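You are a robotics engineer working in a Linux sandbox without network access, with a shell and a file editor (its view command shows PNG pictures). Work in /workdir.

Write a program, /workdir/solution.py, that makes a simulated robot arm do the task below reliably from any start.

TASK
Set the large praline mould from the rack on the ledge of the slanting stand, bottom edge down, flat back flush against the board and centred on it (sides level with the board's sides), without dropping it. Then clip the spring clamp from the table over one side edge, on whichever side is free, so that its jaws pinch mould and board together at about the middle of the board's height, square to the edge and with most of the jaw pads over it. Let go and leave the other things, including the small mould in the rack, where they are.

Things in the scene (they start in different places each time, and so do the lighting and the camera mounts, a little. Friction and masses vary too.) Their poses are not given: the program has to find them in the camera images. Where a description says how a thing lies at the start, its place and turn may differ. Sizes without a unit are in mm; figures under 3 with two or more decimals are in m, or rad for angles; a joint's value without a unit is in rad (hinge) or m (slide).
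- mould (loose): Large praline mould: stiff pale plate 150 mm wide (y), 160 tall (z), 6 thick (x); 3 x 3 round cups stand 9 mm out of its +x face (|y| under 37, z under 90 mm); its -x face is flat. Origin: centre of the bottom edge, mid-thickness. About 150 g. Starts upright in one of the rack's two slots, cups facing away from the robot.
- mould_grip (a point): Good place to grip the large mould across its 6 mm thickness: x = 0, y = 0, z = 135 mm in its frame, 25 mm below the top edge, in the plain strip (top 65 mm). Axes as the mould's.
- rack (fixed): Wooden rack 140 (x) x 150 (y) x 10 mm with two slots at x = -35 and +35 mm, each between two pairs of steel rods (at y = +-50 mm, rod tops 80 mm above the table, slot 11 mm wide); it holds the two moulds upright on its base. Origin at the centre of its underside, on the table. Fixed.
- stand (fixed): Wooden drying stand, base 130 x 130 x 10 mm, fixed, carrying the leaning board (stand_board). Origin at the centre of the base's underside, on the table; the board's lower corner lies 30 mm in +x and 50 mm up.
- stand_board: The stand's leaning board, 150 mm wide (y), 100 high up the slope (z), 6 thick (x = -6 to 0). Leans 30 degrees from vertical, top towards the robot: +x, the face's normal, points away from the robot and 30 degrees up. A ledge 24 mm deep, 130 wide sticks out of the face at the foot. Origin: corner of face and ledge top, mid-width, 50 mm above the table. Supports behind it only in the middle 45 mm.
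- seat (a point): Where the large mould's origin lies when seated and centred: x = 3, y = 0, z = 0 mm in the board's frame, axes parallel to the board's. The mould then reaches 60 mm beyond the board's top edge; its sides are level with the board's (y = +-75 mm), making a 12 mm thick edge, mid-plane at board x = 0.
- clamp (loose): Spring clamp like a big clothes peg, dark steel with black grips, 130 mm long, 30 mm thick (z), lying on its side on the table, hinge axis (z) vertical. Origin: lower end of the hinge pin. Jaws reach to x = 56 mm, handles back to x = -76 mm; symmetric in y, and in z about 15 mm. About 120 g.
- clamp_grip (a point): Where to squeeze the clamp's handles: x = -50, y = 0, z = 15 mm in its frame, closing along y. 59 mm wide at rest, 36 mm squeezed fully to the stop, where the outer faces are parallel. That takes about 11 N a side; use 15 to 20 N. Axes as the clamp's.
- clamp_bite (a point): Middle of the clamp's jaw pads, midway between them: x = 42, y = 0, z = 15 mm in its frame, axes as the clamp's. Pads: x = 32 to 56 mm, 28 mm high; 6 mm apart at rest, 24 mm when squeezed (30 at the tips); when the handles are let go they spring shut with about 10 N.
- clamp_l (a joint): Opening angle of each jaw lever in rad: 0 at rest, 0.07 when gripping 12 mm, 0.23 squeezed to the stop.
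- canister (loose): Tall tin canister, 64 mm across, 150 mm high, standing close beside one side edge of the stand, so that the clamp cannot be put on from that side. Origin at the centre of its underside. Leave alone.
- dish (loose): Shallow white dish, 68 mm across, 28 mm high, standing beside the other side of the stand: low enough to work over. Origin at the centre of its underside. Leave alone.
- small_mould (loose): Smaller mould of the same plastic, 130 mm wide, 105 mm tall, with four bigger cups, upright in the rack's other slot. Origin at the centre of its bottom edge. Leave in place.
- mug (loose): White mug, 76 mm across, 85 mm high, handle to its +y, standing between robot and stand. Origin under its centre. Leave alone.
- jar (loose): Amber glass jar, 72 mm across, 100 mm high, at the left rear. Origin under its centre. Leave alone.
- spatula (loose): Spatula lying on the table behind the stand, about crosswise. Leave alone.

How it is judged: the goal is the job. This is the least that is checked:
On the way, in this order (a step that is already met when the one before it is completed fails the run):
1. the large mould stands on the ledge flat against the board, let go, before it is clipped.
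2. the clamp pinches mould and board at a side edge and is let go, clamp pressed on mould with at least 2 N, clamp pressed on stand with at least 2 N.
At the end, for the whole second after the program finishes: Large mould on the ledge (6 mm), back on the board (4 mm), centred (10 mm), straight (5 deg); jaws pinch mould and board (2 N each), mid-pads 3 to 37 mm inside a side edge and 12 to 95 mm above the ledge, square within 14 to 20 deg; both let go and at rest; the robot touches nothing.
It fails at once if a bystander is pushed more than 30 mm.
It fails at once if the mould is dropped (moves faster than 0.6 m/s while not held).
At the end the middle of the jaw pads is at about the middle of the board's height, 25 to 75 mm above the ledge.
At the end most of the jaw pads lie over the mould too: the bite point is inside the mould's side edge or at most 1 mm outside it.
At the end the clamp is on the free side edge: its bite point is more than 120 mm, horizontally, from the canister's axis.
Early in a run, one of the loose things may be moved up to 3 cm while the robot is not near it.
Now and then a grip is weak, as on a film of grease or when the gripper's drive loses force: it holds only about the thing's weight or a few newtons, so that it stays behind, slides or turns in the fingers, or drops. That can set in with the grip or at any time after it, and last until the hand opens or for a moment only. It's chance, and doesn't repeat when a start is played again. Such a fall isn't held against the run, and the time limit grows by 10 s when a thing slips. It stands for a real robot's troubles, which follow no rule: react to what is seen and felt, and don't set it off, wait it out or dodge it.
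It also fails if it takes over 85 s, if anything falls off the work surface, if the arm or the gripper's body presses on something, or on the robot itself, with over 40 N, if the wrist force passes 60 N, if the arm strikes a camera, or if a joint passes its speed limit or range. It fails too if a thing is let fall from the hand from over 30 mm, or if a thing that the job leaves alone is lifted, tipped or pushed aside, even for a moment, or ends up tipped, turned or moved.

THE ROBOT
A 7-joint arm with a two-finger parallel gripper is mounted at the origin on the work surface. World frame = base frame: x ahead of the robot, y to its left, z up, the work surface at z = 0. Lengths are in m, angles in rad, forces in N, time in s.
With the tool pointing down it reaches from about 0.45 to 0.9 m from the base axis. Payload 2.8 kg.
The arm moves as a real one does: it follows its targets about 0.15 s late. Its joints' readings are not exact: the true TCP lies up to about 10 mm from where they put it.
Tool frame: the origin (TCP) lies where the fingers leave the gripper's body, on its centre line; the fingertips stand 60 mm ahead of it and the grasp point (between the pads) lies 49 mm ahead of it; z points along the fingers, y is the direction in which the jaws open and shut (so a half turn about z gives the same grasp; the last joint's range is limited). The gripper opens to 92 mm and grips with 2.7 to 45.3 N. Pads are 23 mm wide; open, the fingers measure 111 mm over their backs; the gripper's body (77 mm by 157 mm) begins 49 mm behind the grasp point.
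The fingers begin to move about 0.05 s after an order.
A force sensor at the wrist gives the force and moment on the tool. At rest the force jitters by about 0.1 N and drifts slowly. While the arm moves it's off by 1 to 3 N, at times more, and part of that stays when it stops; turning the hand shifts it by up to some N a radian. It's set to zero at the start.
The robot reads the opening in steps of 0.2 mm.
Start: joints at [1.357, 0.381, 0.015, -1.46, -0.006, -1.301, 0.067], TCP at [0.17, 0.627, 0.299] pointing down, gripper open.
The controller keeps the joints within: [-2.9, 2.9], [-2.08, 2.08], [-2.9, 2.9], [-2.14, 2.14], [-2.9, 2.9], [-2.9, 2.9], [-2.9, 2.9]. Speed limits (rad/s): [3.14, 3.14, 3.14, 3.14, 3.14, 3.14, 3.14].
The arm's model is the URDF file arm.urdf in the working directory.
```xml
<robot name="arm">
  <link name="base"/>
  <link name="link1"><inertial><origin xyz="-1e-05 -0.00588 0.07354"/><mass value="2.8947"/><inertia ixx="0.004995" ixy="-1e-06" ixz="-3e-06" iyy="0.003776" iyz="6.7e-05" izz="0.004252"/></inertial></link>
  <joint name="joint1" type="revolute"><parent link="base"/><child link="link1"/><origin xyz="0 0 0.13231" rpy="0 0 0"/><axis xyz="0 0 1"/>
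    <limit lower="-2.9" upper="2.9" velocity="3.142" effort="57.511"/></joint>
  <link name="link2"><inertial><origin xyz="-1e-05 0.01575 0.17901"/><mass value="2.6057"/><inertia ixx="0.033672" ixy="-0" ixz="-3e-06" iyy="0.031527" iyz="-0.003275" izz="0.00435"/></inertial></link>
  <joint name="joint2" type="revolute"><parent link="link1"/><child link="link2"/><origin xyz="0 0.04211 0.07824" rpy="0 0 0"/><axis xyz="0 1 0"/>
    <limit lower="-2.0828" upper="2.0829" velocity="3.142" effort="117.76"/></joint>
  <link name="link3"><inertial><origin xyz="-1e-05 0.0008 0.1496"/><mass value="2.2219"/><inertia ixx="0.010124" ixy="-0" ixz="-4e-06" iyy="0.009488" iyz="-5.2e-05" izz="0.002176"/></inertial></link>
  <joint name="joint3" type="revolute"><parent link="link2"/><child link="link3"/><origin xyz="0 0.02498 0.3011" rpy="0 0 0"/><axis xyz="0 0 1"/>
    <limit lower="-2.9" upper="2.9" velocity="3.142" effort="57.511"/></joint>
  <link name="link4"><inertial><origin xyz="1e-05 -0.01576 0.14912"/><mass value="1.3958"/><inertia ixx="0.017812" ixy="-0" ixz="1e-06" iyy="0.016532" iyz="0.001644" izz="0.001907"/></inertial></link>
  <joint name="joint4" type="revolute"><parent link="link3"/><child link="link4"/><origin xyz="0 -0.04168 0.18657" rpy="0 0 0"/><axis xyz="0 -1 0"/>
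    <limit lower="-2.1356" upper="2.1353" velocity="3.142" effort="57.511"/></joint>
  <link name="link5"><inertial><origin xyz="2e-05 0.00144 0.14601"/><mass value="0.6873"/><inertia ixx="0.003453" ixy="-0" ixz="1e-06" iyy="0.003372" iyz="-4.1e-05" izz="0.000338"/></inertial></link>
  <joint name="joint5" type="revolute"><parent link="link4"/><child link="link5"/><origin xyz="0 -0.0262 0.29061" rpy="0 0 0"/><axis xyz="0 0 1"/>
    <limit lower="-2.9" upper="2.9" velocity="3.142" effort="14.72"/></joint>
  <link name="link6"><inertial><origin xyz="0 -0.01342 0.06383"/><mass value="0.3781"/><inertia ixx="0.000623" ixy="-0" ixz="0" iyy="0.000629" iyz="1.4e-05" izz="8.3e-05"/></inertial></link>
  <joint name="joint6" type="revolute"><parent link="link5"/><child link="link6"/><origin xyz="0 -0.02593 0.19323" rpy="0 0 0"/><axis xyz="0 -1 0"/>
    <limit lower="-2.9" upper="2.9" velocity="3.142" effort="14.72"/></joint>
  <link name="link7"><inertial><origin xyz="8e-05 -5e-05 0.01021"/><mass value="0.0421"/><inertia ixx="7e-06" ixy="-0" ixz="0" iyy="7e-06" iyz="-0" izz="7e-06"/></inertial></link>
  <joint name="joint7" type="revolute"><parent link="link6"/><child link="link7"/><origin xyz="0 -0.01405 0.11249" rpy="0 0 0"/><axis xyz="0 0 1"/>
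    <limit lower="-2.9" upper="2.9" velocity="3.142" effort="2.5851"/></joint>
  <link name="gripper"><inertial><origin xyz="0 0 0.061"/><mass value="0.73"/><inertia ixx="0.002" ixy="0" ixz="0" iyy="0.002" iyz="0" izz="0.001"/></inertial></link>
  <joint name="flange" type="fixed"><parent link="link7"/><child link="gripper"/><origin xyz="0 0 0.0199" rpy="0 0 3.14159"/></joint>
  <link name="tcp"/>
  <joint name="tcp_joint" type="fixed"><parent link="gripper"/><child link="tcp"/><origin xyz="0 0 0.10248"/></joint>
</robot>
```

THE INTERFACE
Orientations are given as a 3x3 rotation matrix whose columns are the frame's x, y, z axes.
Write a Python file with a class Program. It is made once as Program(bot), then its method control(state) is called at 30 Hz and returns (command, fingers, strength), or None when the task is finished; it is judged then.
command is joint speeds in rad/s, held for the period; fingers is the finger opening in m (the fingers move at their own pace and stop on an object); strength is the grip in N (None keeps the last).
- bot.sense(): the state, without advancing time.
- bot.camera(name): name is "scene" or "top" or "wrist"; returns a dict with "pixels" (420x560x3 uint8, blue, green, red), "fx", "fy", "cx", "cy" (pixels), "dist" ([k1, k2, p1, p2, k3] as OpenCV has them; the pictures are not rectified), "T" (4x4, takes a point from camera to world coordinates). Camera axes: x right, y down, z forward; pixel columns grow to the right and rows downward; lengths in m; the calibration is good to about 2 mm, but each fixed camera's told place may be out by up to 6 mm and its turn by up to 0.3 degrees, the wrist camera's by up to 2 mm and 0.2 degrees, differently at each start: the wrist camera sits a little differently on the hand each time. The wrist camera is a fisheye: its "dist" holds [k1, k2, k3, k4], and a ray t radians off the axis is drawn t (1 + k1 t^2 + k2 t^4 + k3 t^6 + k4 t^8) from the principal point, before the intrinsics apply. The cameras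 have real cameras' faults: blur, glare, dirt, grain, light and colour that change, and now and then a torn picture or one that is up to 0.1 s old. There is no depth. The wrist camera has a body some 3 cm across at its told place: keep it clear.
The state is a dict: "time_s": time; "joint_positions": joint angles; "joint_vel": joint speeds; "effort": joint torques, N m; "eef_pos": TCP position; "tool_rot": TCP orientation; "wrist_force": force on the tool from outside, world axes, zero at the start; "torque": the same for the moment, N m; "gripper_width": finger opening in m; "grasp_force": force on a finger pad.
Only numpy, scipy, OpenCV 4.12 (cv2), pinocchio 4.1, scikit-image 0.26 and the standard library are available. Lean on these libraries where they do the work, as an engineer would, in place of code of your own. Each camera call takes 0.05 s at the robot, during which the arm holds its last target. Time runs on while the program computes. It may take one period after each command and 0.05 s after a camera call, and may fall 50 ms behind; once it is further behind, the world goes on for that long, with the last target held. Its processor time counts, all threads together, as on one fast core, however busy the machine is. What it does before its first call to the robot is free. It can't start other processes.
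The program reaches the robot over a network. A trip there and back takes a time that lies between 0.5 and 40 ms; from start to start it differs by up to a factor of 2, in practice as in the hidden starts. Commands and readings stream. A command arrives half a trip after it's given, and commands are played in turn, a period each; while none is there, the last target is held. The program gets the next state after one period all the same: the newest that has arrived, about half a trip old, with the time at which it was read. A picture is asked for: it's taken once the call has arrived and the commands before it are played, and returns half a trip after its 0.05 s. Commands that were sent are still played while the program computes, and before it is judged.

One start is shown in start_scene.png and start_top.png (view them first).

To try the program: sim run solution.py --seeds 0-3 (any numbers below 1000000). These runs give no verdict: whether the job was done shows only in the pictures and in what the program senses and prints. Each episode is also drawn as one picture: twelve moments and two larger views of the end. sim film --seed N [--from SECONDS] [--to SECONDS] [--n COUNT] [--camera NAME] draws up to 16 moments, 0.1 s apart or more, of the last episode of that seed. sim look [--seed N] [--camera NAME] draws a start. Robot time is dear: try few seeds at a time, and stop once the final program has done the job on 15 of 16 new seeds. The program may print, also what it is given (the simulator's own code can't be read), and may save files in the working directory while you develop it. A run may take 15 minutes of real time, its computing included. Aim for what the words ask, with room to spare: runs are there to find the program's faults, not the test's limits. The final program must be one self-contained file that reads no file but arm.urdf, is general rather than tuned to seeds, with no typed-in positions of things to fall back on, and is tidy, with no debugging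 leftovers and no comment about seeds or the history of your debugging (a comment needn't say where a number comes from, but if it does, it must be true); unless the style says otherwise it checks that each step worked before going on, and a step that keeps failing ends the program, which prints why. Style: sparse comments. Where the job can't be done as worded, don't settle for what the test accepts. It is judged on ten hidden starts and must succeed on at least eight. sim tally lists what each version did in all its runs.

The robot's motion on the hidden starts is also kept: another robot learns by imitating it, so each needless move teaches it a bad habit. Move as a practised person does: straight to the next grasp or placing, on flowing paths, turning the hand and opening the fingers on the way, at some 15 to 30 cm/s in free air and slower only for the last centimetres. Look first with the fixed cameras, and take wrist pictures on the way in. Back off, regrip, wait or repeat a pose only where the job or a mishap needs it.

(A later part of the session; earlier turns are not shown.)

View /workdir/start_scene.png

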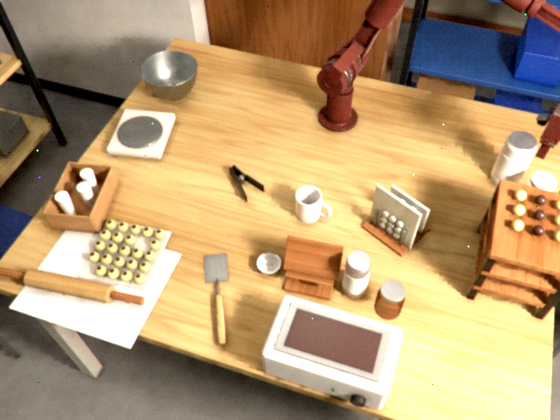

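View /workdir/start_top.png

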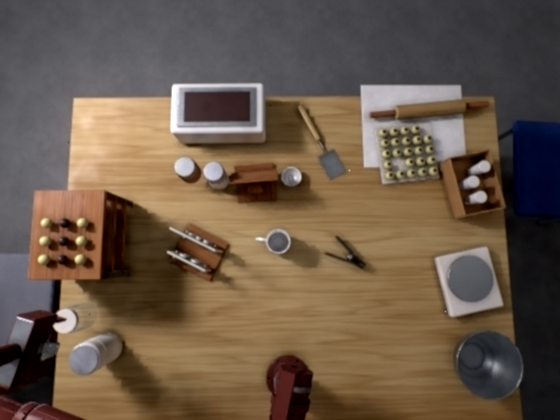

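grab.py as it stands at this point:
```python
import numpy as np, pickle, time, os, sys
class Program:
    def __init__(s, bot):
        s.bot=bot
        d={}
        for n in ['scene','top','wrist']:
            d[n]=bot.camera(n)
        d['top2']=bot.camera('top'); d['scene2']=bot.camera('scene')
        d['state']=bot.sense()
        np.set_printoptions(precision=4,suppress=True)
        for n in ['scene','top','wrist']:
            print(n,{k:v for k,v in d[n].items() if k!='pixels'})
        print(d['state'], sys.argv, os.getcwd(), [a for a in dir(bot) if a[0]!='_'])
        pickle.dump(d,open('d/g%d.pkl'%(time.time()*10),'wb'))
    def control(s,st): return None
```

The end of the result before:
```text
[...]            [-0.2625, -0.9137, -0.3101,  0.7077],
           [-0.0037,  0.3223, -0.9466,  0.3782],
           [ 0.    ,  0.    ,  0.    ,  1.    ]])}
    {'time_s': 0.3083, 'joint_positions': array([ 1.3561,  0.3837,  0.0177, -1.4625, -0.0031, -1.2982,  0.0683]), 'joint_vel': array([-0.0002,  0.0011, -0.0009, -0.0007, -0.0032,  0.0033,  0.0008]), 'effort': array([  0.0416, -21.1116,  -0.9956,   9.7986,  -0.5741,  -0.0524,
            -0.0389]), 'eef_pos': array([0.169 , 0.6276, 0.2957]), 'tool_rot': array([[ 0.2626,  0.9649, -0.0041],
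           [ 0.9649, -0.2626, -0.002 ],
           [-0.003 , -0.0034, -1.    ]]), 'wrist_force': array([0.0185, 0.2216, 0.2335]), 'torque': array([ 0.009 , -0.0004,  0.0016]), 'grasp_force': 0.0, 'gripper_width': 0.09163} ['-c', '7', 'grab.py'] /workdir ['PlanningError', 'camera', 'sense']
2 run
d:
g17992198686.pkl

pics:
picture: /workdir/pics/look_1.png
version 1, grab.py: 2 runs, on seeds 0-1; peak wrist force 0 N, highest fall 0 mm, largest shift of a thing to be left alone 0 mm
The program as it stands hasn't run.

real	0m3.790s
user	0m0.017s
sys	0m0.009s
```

```bash
cd /workdir; rm d/*; cat > grab.py <<'E'
import numpy as np, pickle, time, os, sys
class Program:
    def __init__(s, bot):
        d={}
        for n in ['scene','top','wrist']:
            d[n]=bot.camera(n)
        d['top2']=bot.camera('top'); d['scene2']=bot.camera('scene')
        d['state']=bot.sense()
        nm='d/g%d.pkl'%int(abs(d['top']['T'][0,3]*1e5))
        print(nm)
        pickle.dump(d,open(nm,'wb'))
    def control(s,st): return None
E
time sim run grab.py --seeds 0-11 | grep -E "seed|pkl"; ls d pics
```

View /workdir/pics/look_1.png

```text
seed 0: ran (1.59 s)
    d/g36731.pkl
seed 1: ran (1.61 s)
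    d/g34981.pkl
seed 2: ran (1.6 s)
    d/g36124.pkl
seed 3: ran (1.58 s)
    d/g37427.pkl
seed 4: ran (1.58 s)
    d/g35086.pkl
seed 5: ran (1.6 s)
    d/g35976.pkl
seed 6: ran (1.58 s)
    d/g38693.pkl
seed 7: ran (1.59 s)
    d/g34661.pkl
seed 8: ran (1.59 s)
    d/g38176.pkl
seed 9: ran (1.59 s)
    d/g36017.pkl
seed 10: ran (1.58 s)
    d/g38662.pkl
seed 11: ran (1.6 s)
    d/g35677.pkl
d:
g34661.pkl
g34981.pkl
g35086.pkl
g35677.pkl
g35976.pkl
g36017.pkl
g36124.pkl
g36731.pkl
g37427.pkl
g38176.pkl
g38662.pkl
g38693.pkl

pics:
look_1.png

real	0m13.288s
user	0m0.025s
sys	0m0.004s
```

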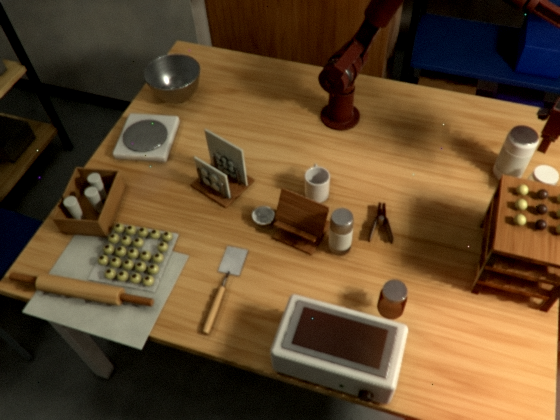

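```bash
cd /workdir; i=0; for n in 36731 34981 36124 37427 35086 35976 38693 34661 38176 36017 38662 35677; do mv d/g$n.pkl d/s$i.pkl; i=$((i+1)); done
cat > mont.py <<'E'
import pickle,cv2,numpy as np
for cam,box in (('top',(130,130,430,330)),('scene',(160,110,480,340))):
  for h in (0,1):
    ims=[]
    for i in range(h*6,h*6+6):
        p=pickle.load(open(f'd/s{i}.pkl','rb'))[cam]['pixels'][box[1]:box[3],box[0]:box[2]]
        p=cv2.resize(p,None,fx=2.6,fy=2.6,interpolation=cv2.INTER_CUBIC); cv2.putText(p,str(i),(5,25),0,1,(0,255,0),2); ims.append(p)
    cv2.imwrite(f'pics/m_{cam}{h}.png',np.vstack([np.hstack(ims[k:k+2]) for k in (0,2,4)]))
cv2.imwrite('pics/w.png',cv2.resize(pickle.load(open(f'd/s0.pkl','rb'))['wrist']['pixels'],None,fx=2,fy=2))
E
python3 mont.py
```

View /workdir/pics/m_top0.png

View /workdir/pics/m_top1.png

View /workdir/pics/m_scene0.png

View /workdir/pics/m_scene1.png

View /workdir/pics/w.png

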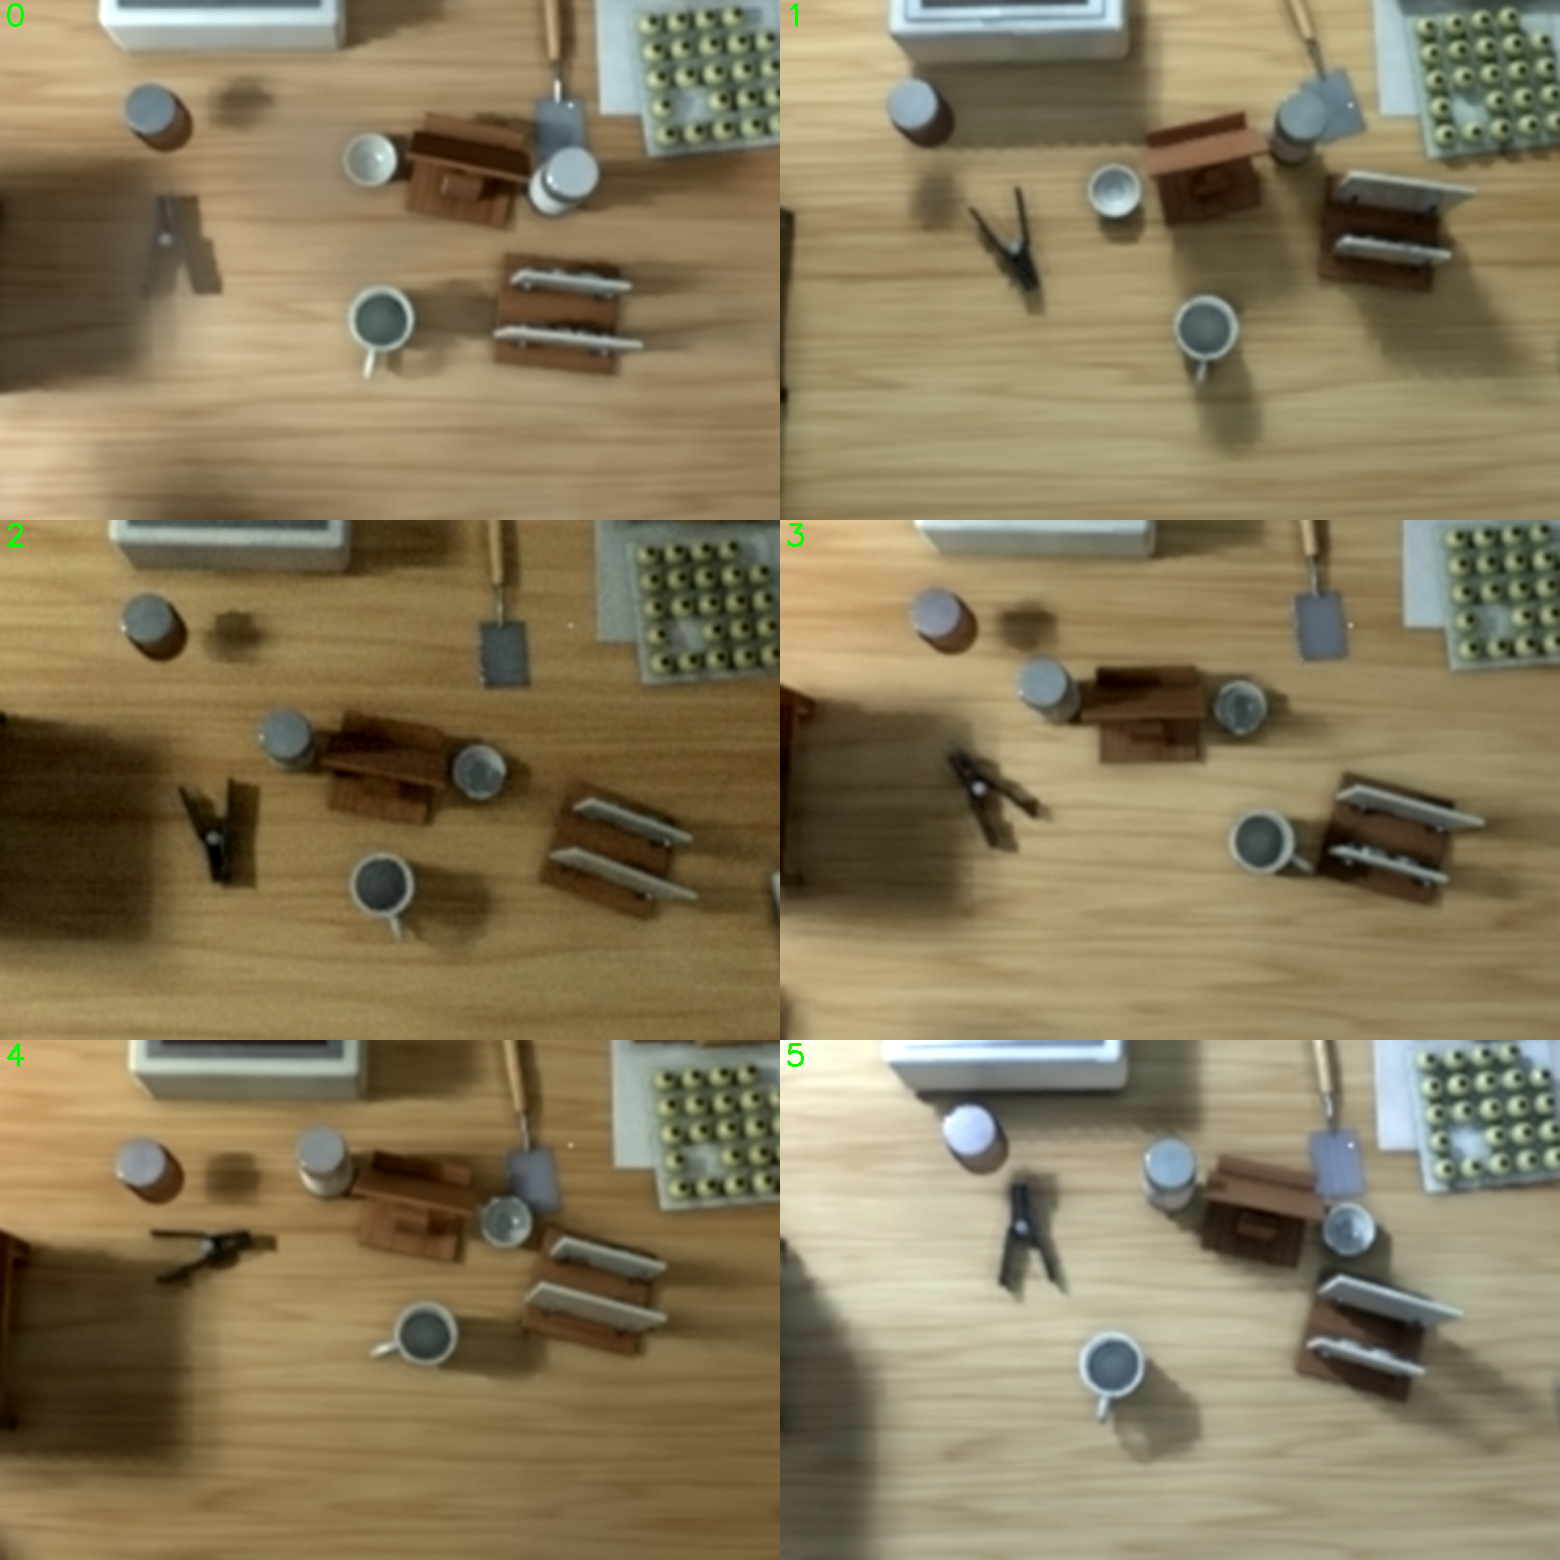

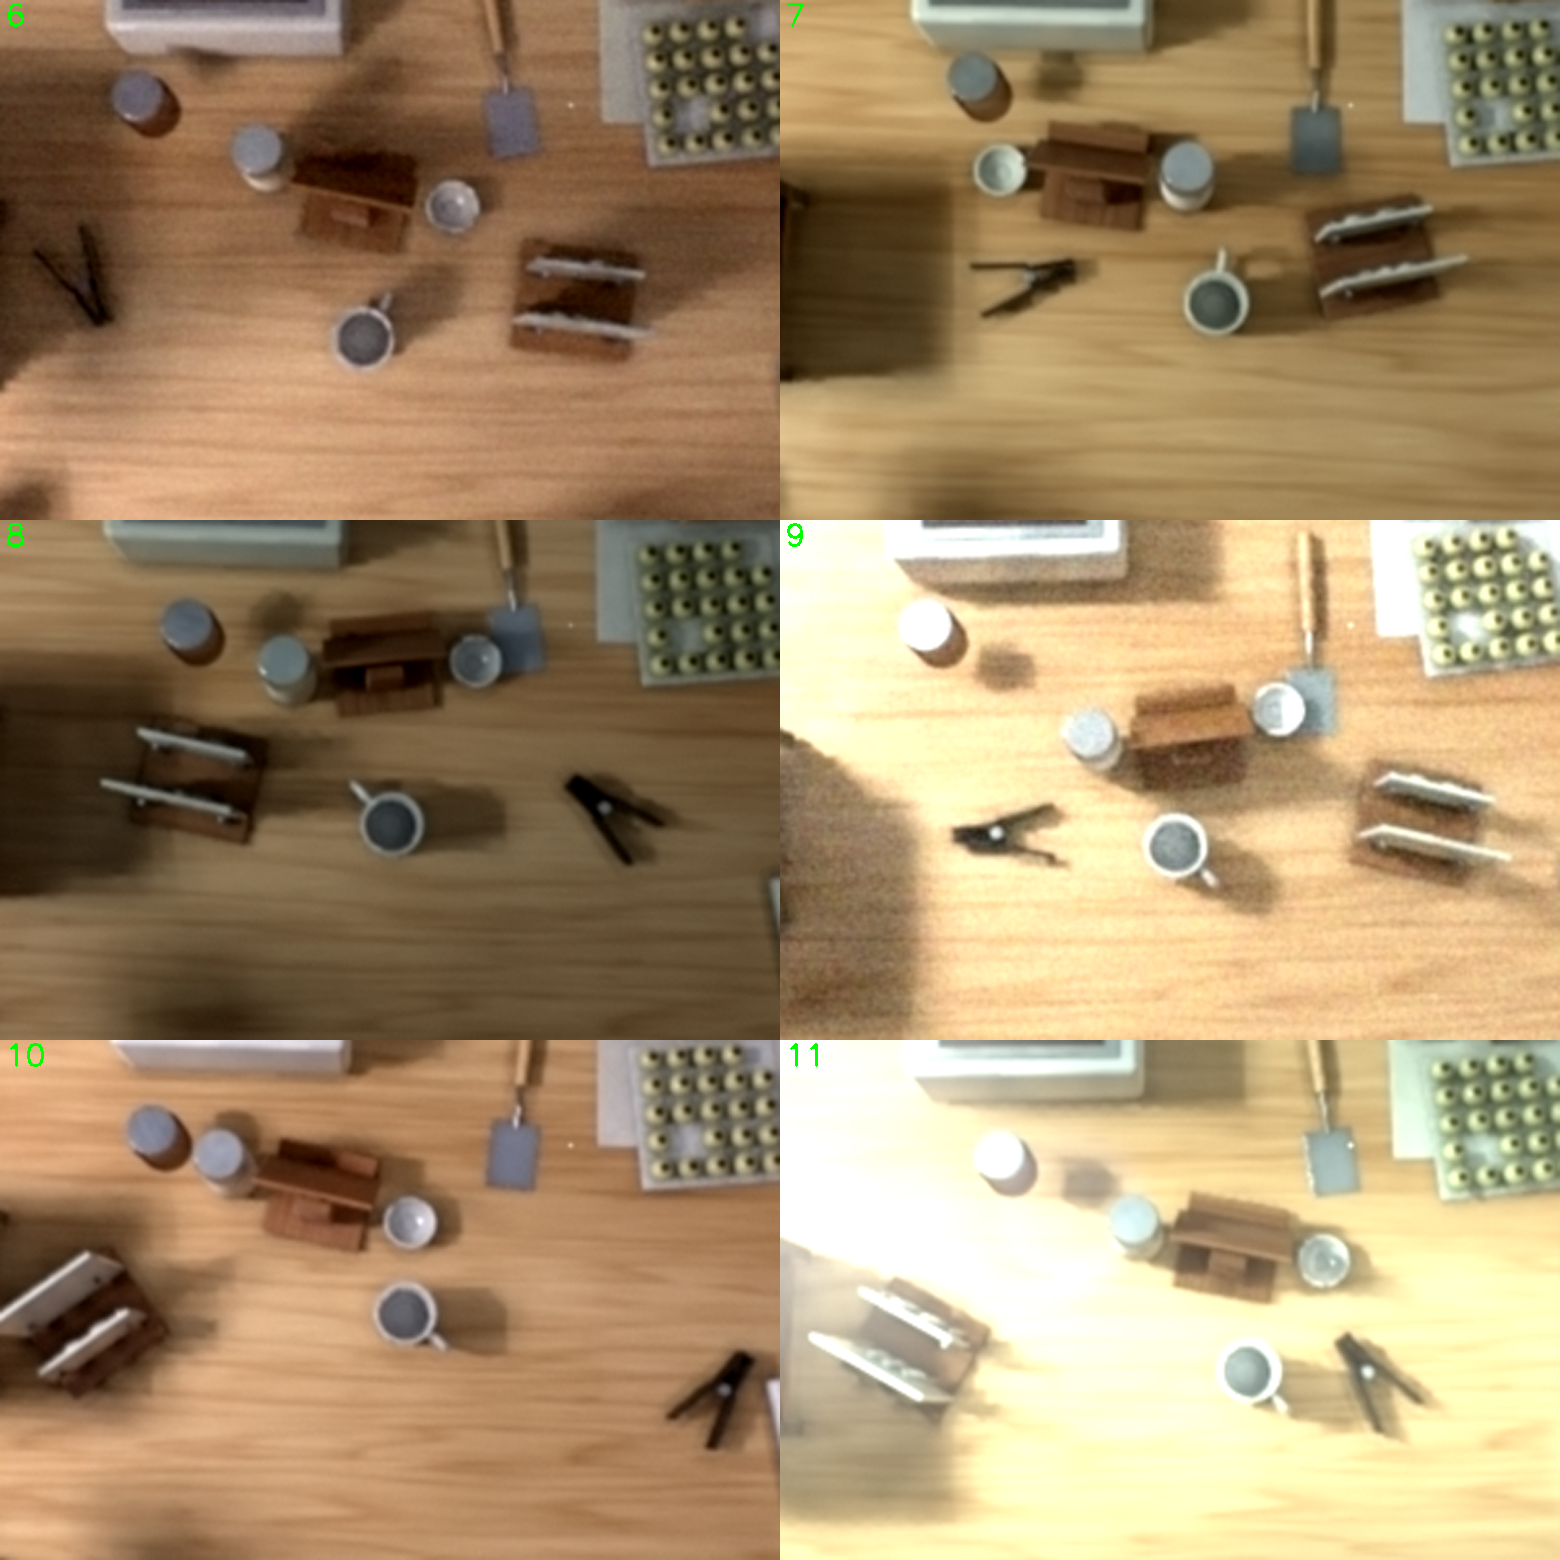

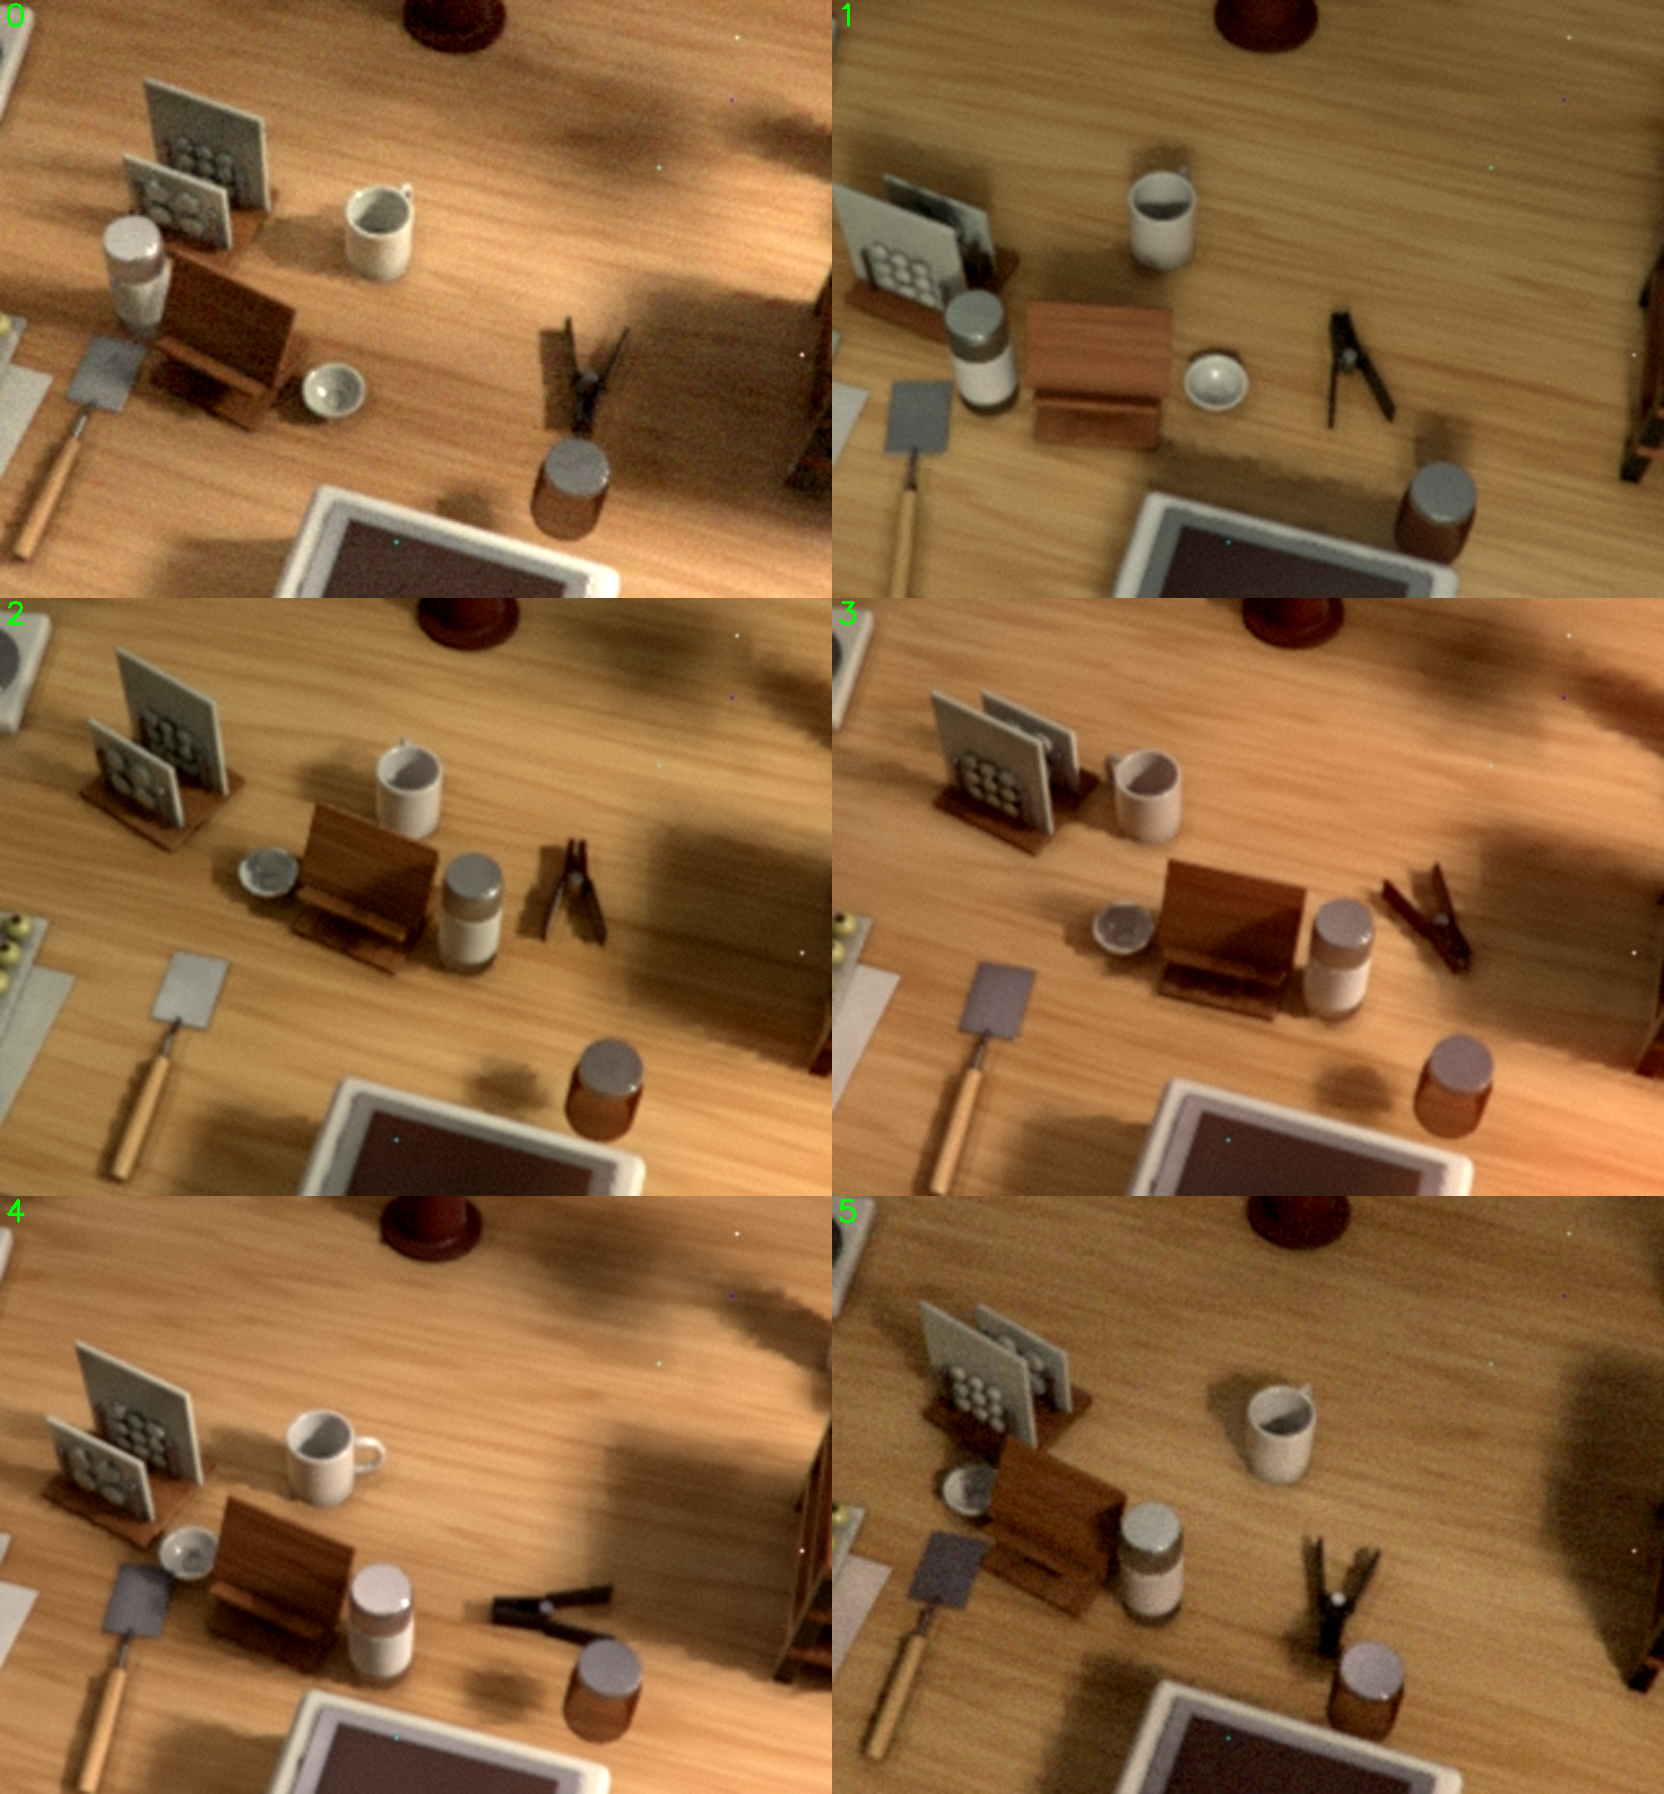

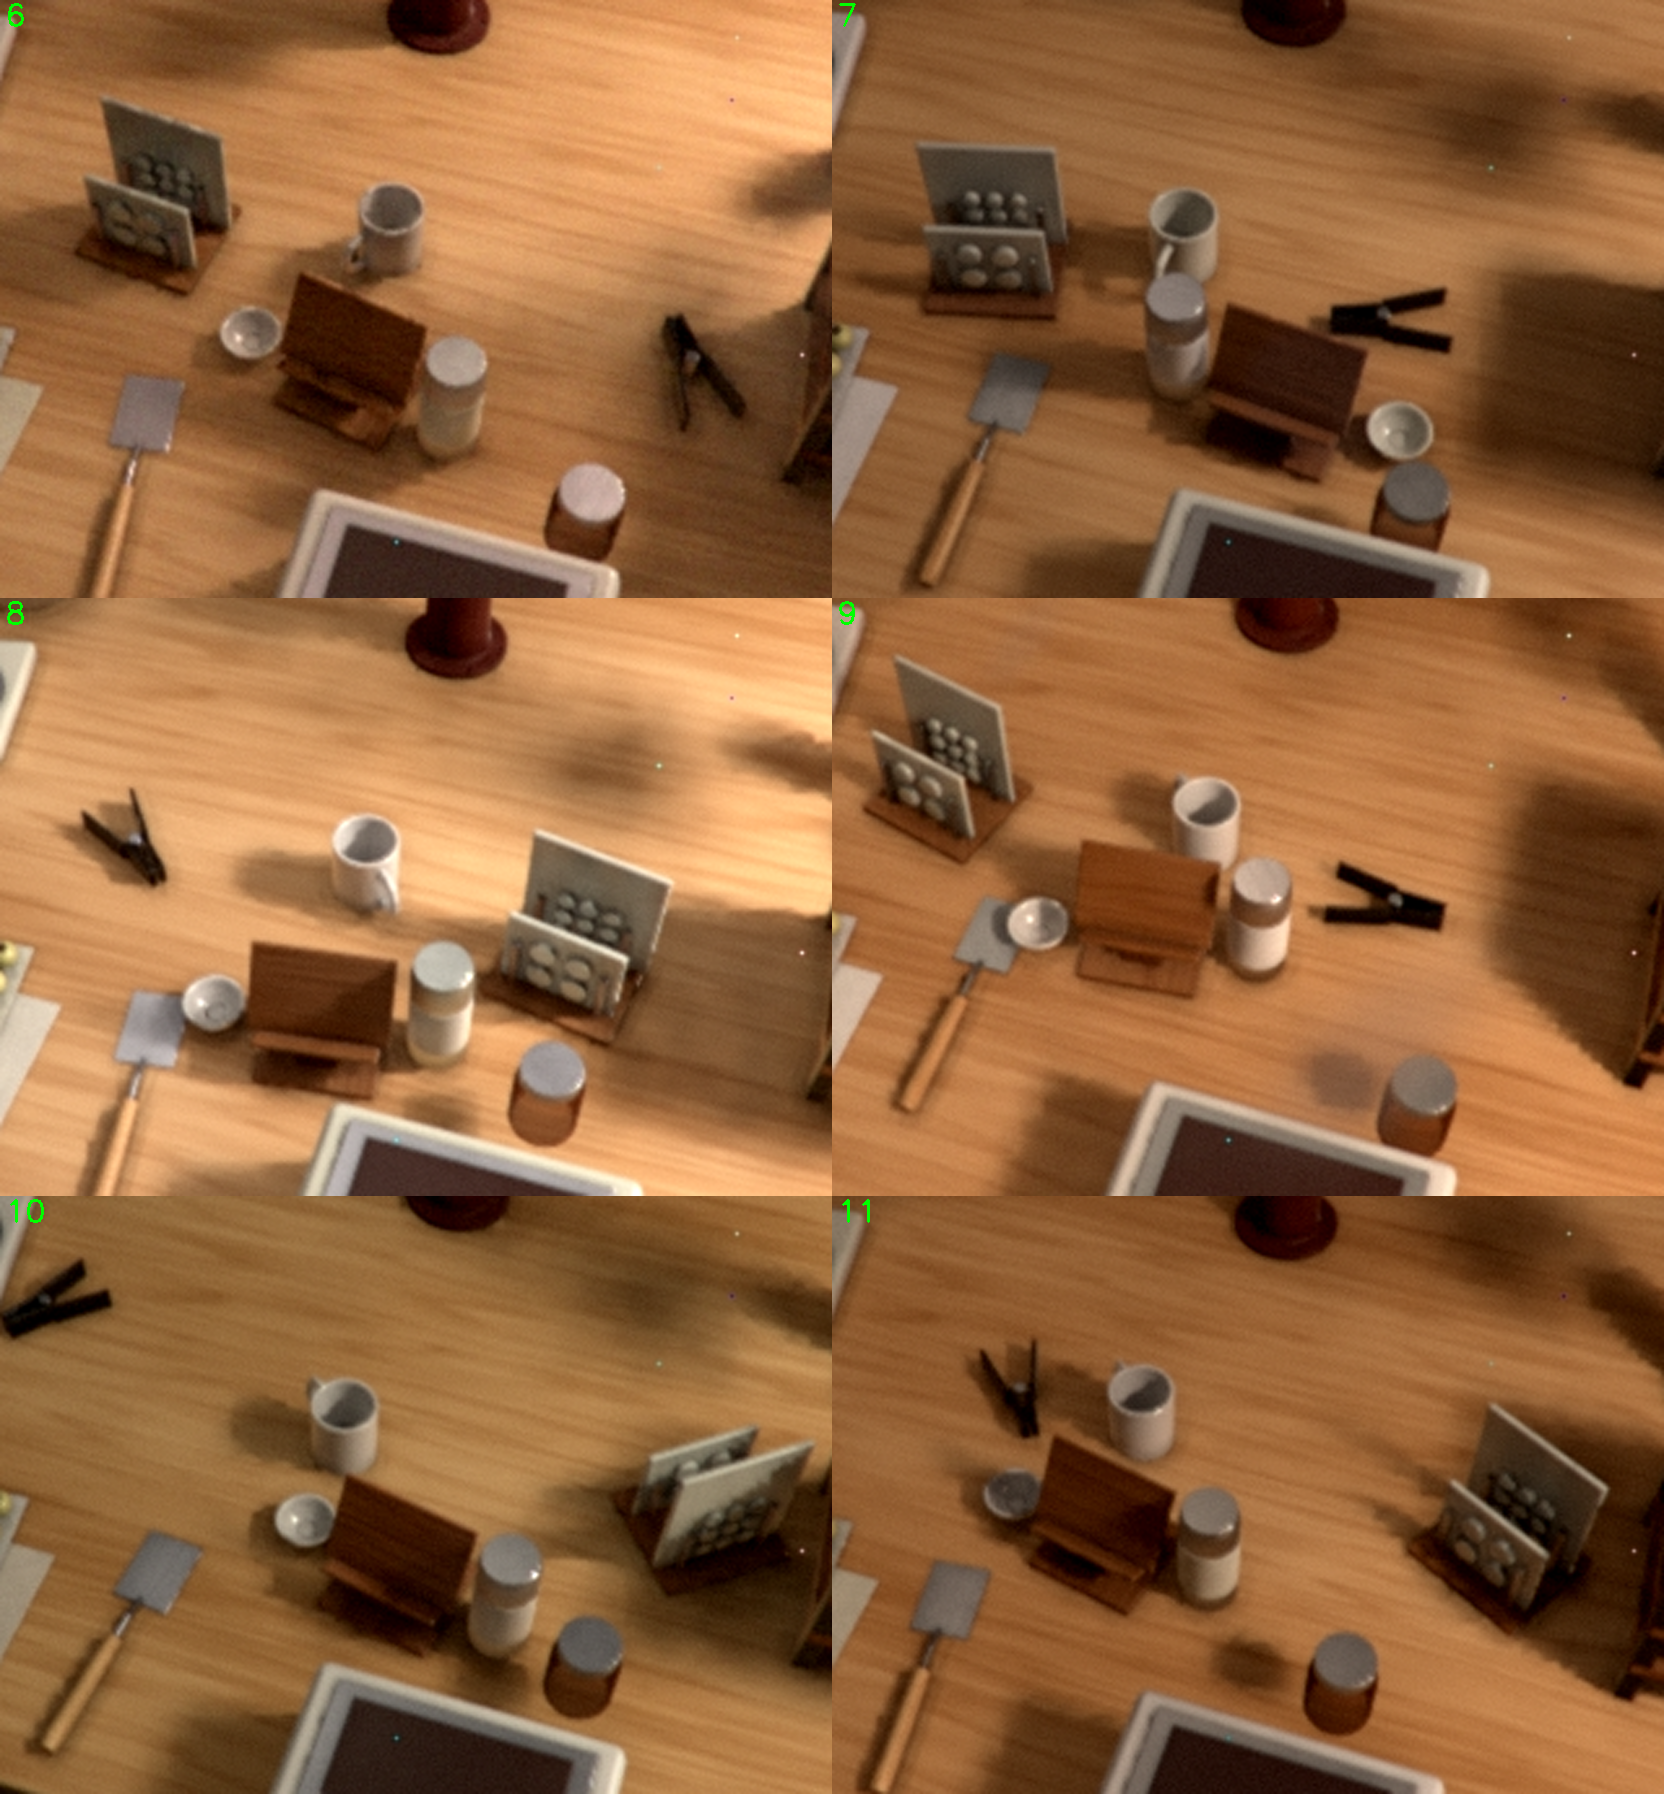

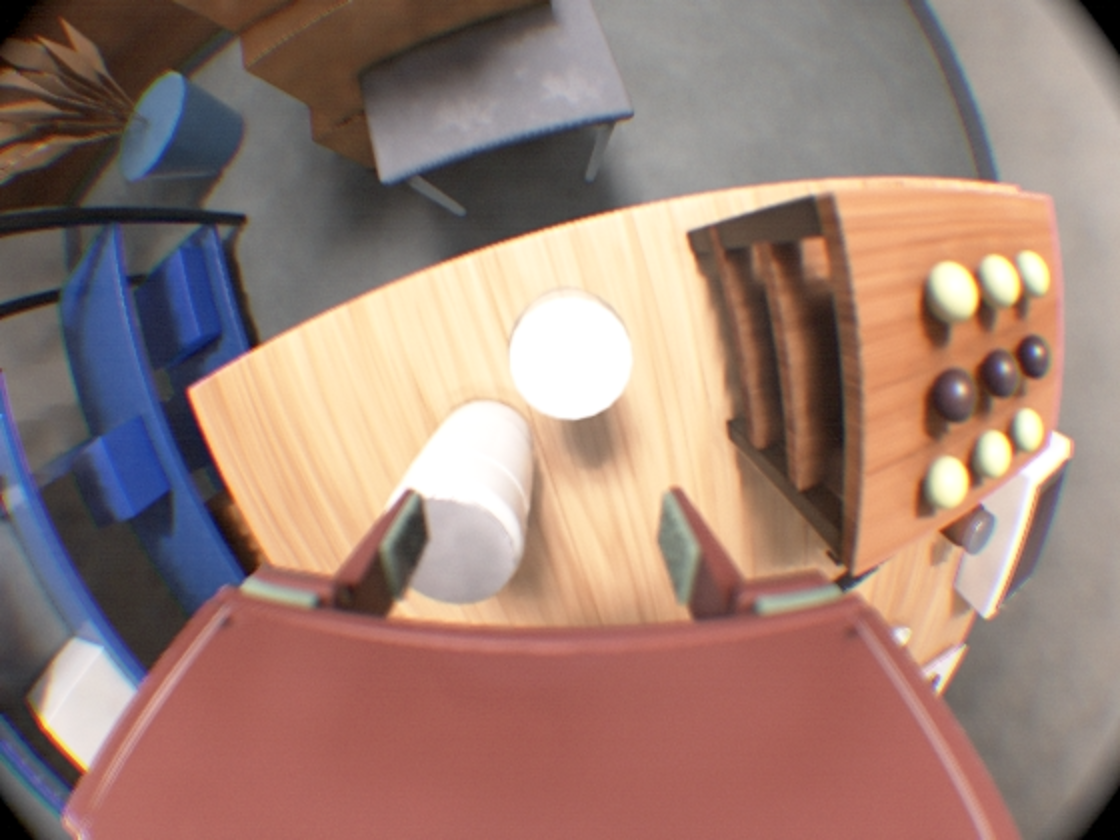

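```bash
cd /workdir; cat > f1.py <<'E'
import pickle,cv2,numpy as np
def proj(c,P):
    T=c['T'];p=(P-T[:3,3])@T[:3,:3]; x=p[...,:2]/p[...,2:]; r2=(x**2).sum(-1,keepdims=True);d=c['dist']
    return x*(1+d[0]*r2+d[1]*r2**2)*[c['fx'],c['fy']]+[c['cx'],c['cy']]
rows=[]
for i in (0,2,8,9,11):
    d=pickle.load(open(f'd/s{i}.pkl','rb'));row=[]
    for cam in('top','scene'):
        c=d[cam]
        X,Y=np.meshgrid(np.arange(.9,.25,-.003),np.arange(.6,-.6,-.003),indexing='ij')
        uv=proj(c,np.stack([X,Y,0*X+.02],-1)).astype('f4')
        im=cv2.remap(cv2.GaussianBlur(c['pixels'].astype('f4'),(0,0),.7),uv[...,0],uv[...,1],1)
        L=np.log(im+8); m=np.median(L.reshape(-1,3),0); L=L-m
        print(i,cam,np.exp(m))
        f=np.stack([(L[...,0]-L[...,2])*1.5,-L.mean(-1)*.7,(L[...,2]-L[...,1])*3],-1)
        row.append(np.hstack([im,np.clip(f,0,1)*255]))
    rows.append(np.hstack(row))
cv2.imwrite('pics/f.png',np.vstack(rows))
d=pickle.load(open(f'd/s0.pkl','rb'))
s=d['state'];T=np.eye(4);T[:3,:3]=s['tool_rot'];T[:3,3]=s['eef_pos'];print(np.linalg.inv(T)@d['wrist']['T'])
# shelf height by triangulation
def ray(c,u):
    K=np.array([[c['fx'],0,c['cx']],[0,c['fy'],c['cy']],[0,0,1]])
    x=cv2.undistortPoints(np.array([[u]],float),K,c['dist'])[0,0];return c['T'][:3,3],c['T'][:3,:3]@[*x,1]
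cv2.imwrite('pics/a.png',np.hstack([cv2.resize(d[c]['pixels'],None,fx=1.5,fy=1.5) for c in('top','scene')]))
E
python3 f1.py
```

View /workdir/pics/f.png

View /workdir/pics/a.png

```text
0 top [108.64344 139.24147 156.682  ]
0 scene [ 82.07111  127.122955 168.26863 ]
2 top [ 66.6633   101.66262  117.769646]
2 scene [ 66.96635  111.271774 145.07379 ]
8 top [ 64.951584  91.39171  109.528336]
8 scene [107.15499 157.08679 206.21562]
9 top [157.46184 208.26096 245.48558]
9 scene [ 72.72288  119.457924 175.47652 ]
11 top [189.97145 238.87074 252.21454]
11 scene [ 56.457077  98.577415 146.70668 ]
[[ 6.71442925e-05 -9.47622972e-01 -3.19391137e-01  8.47394794e-02]
 [ 9.99999977e-01  1.28250522e-04 -1.70289165e-04  7.11844922e-03]
 [ 2.02332005e-04 -3.19391119e-01  9.47622959e-01 -8.27735733e-02]
 [ 0.00000000e+00  0.00000000e+00  0.00000000e+00  1.00000000e+00]]
[ WARN:0@0.180] global loadsave.cpp:1063 imwrite_ Unsupported depth image for selected encoder is fallbacked to CV_8U.
```

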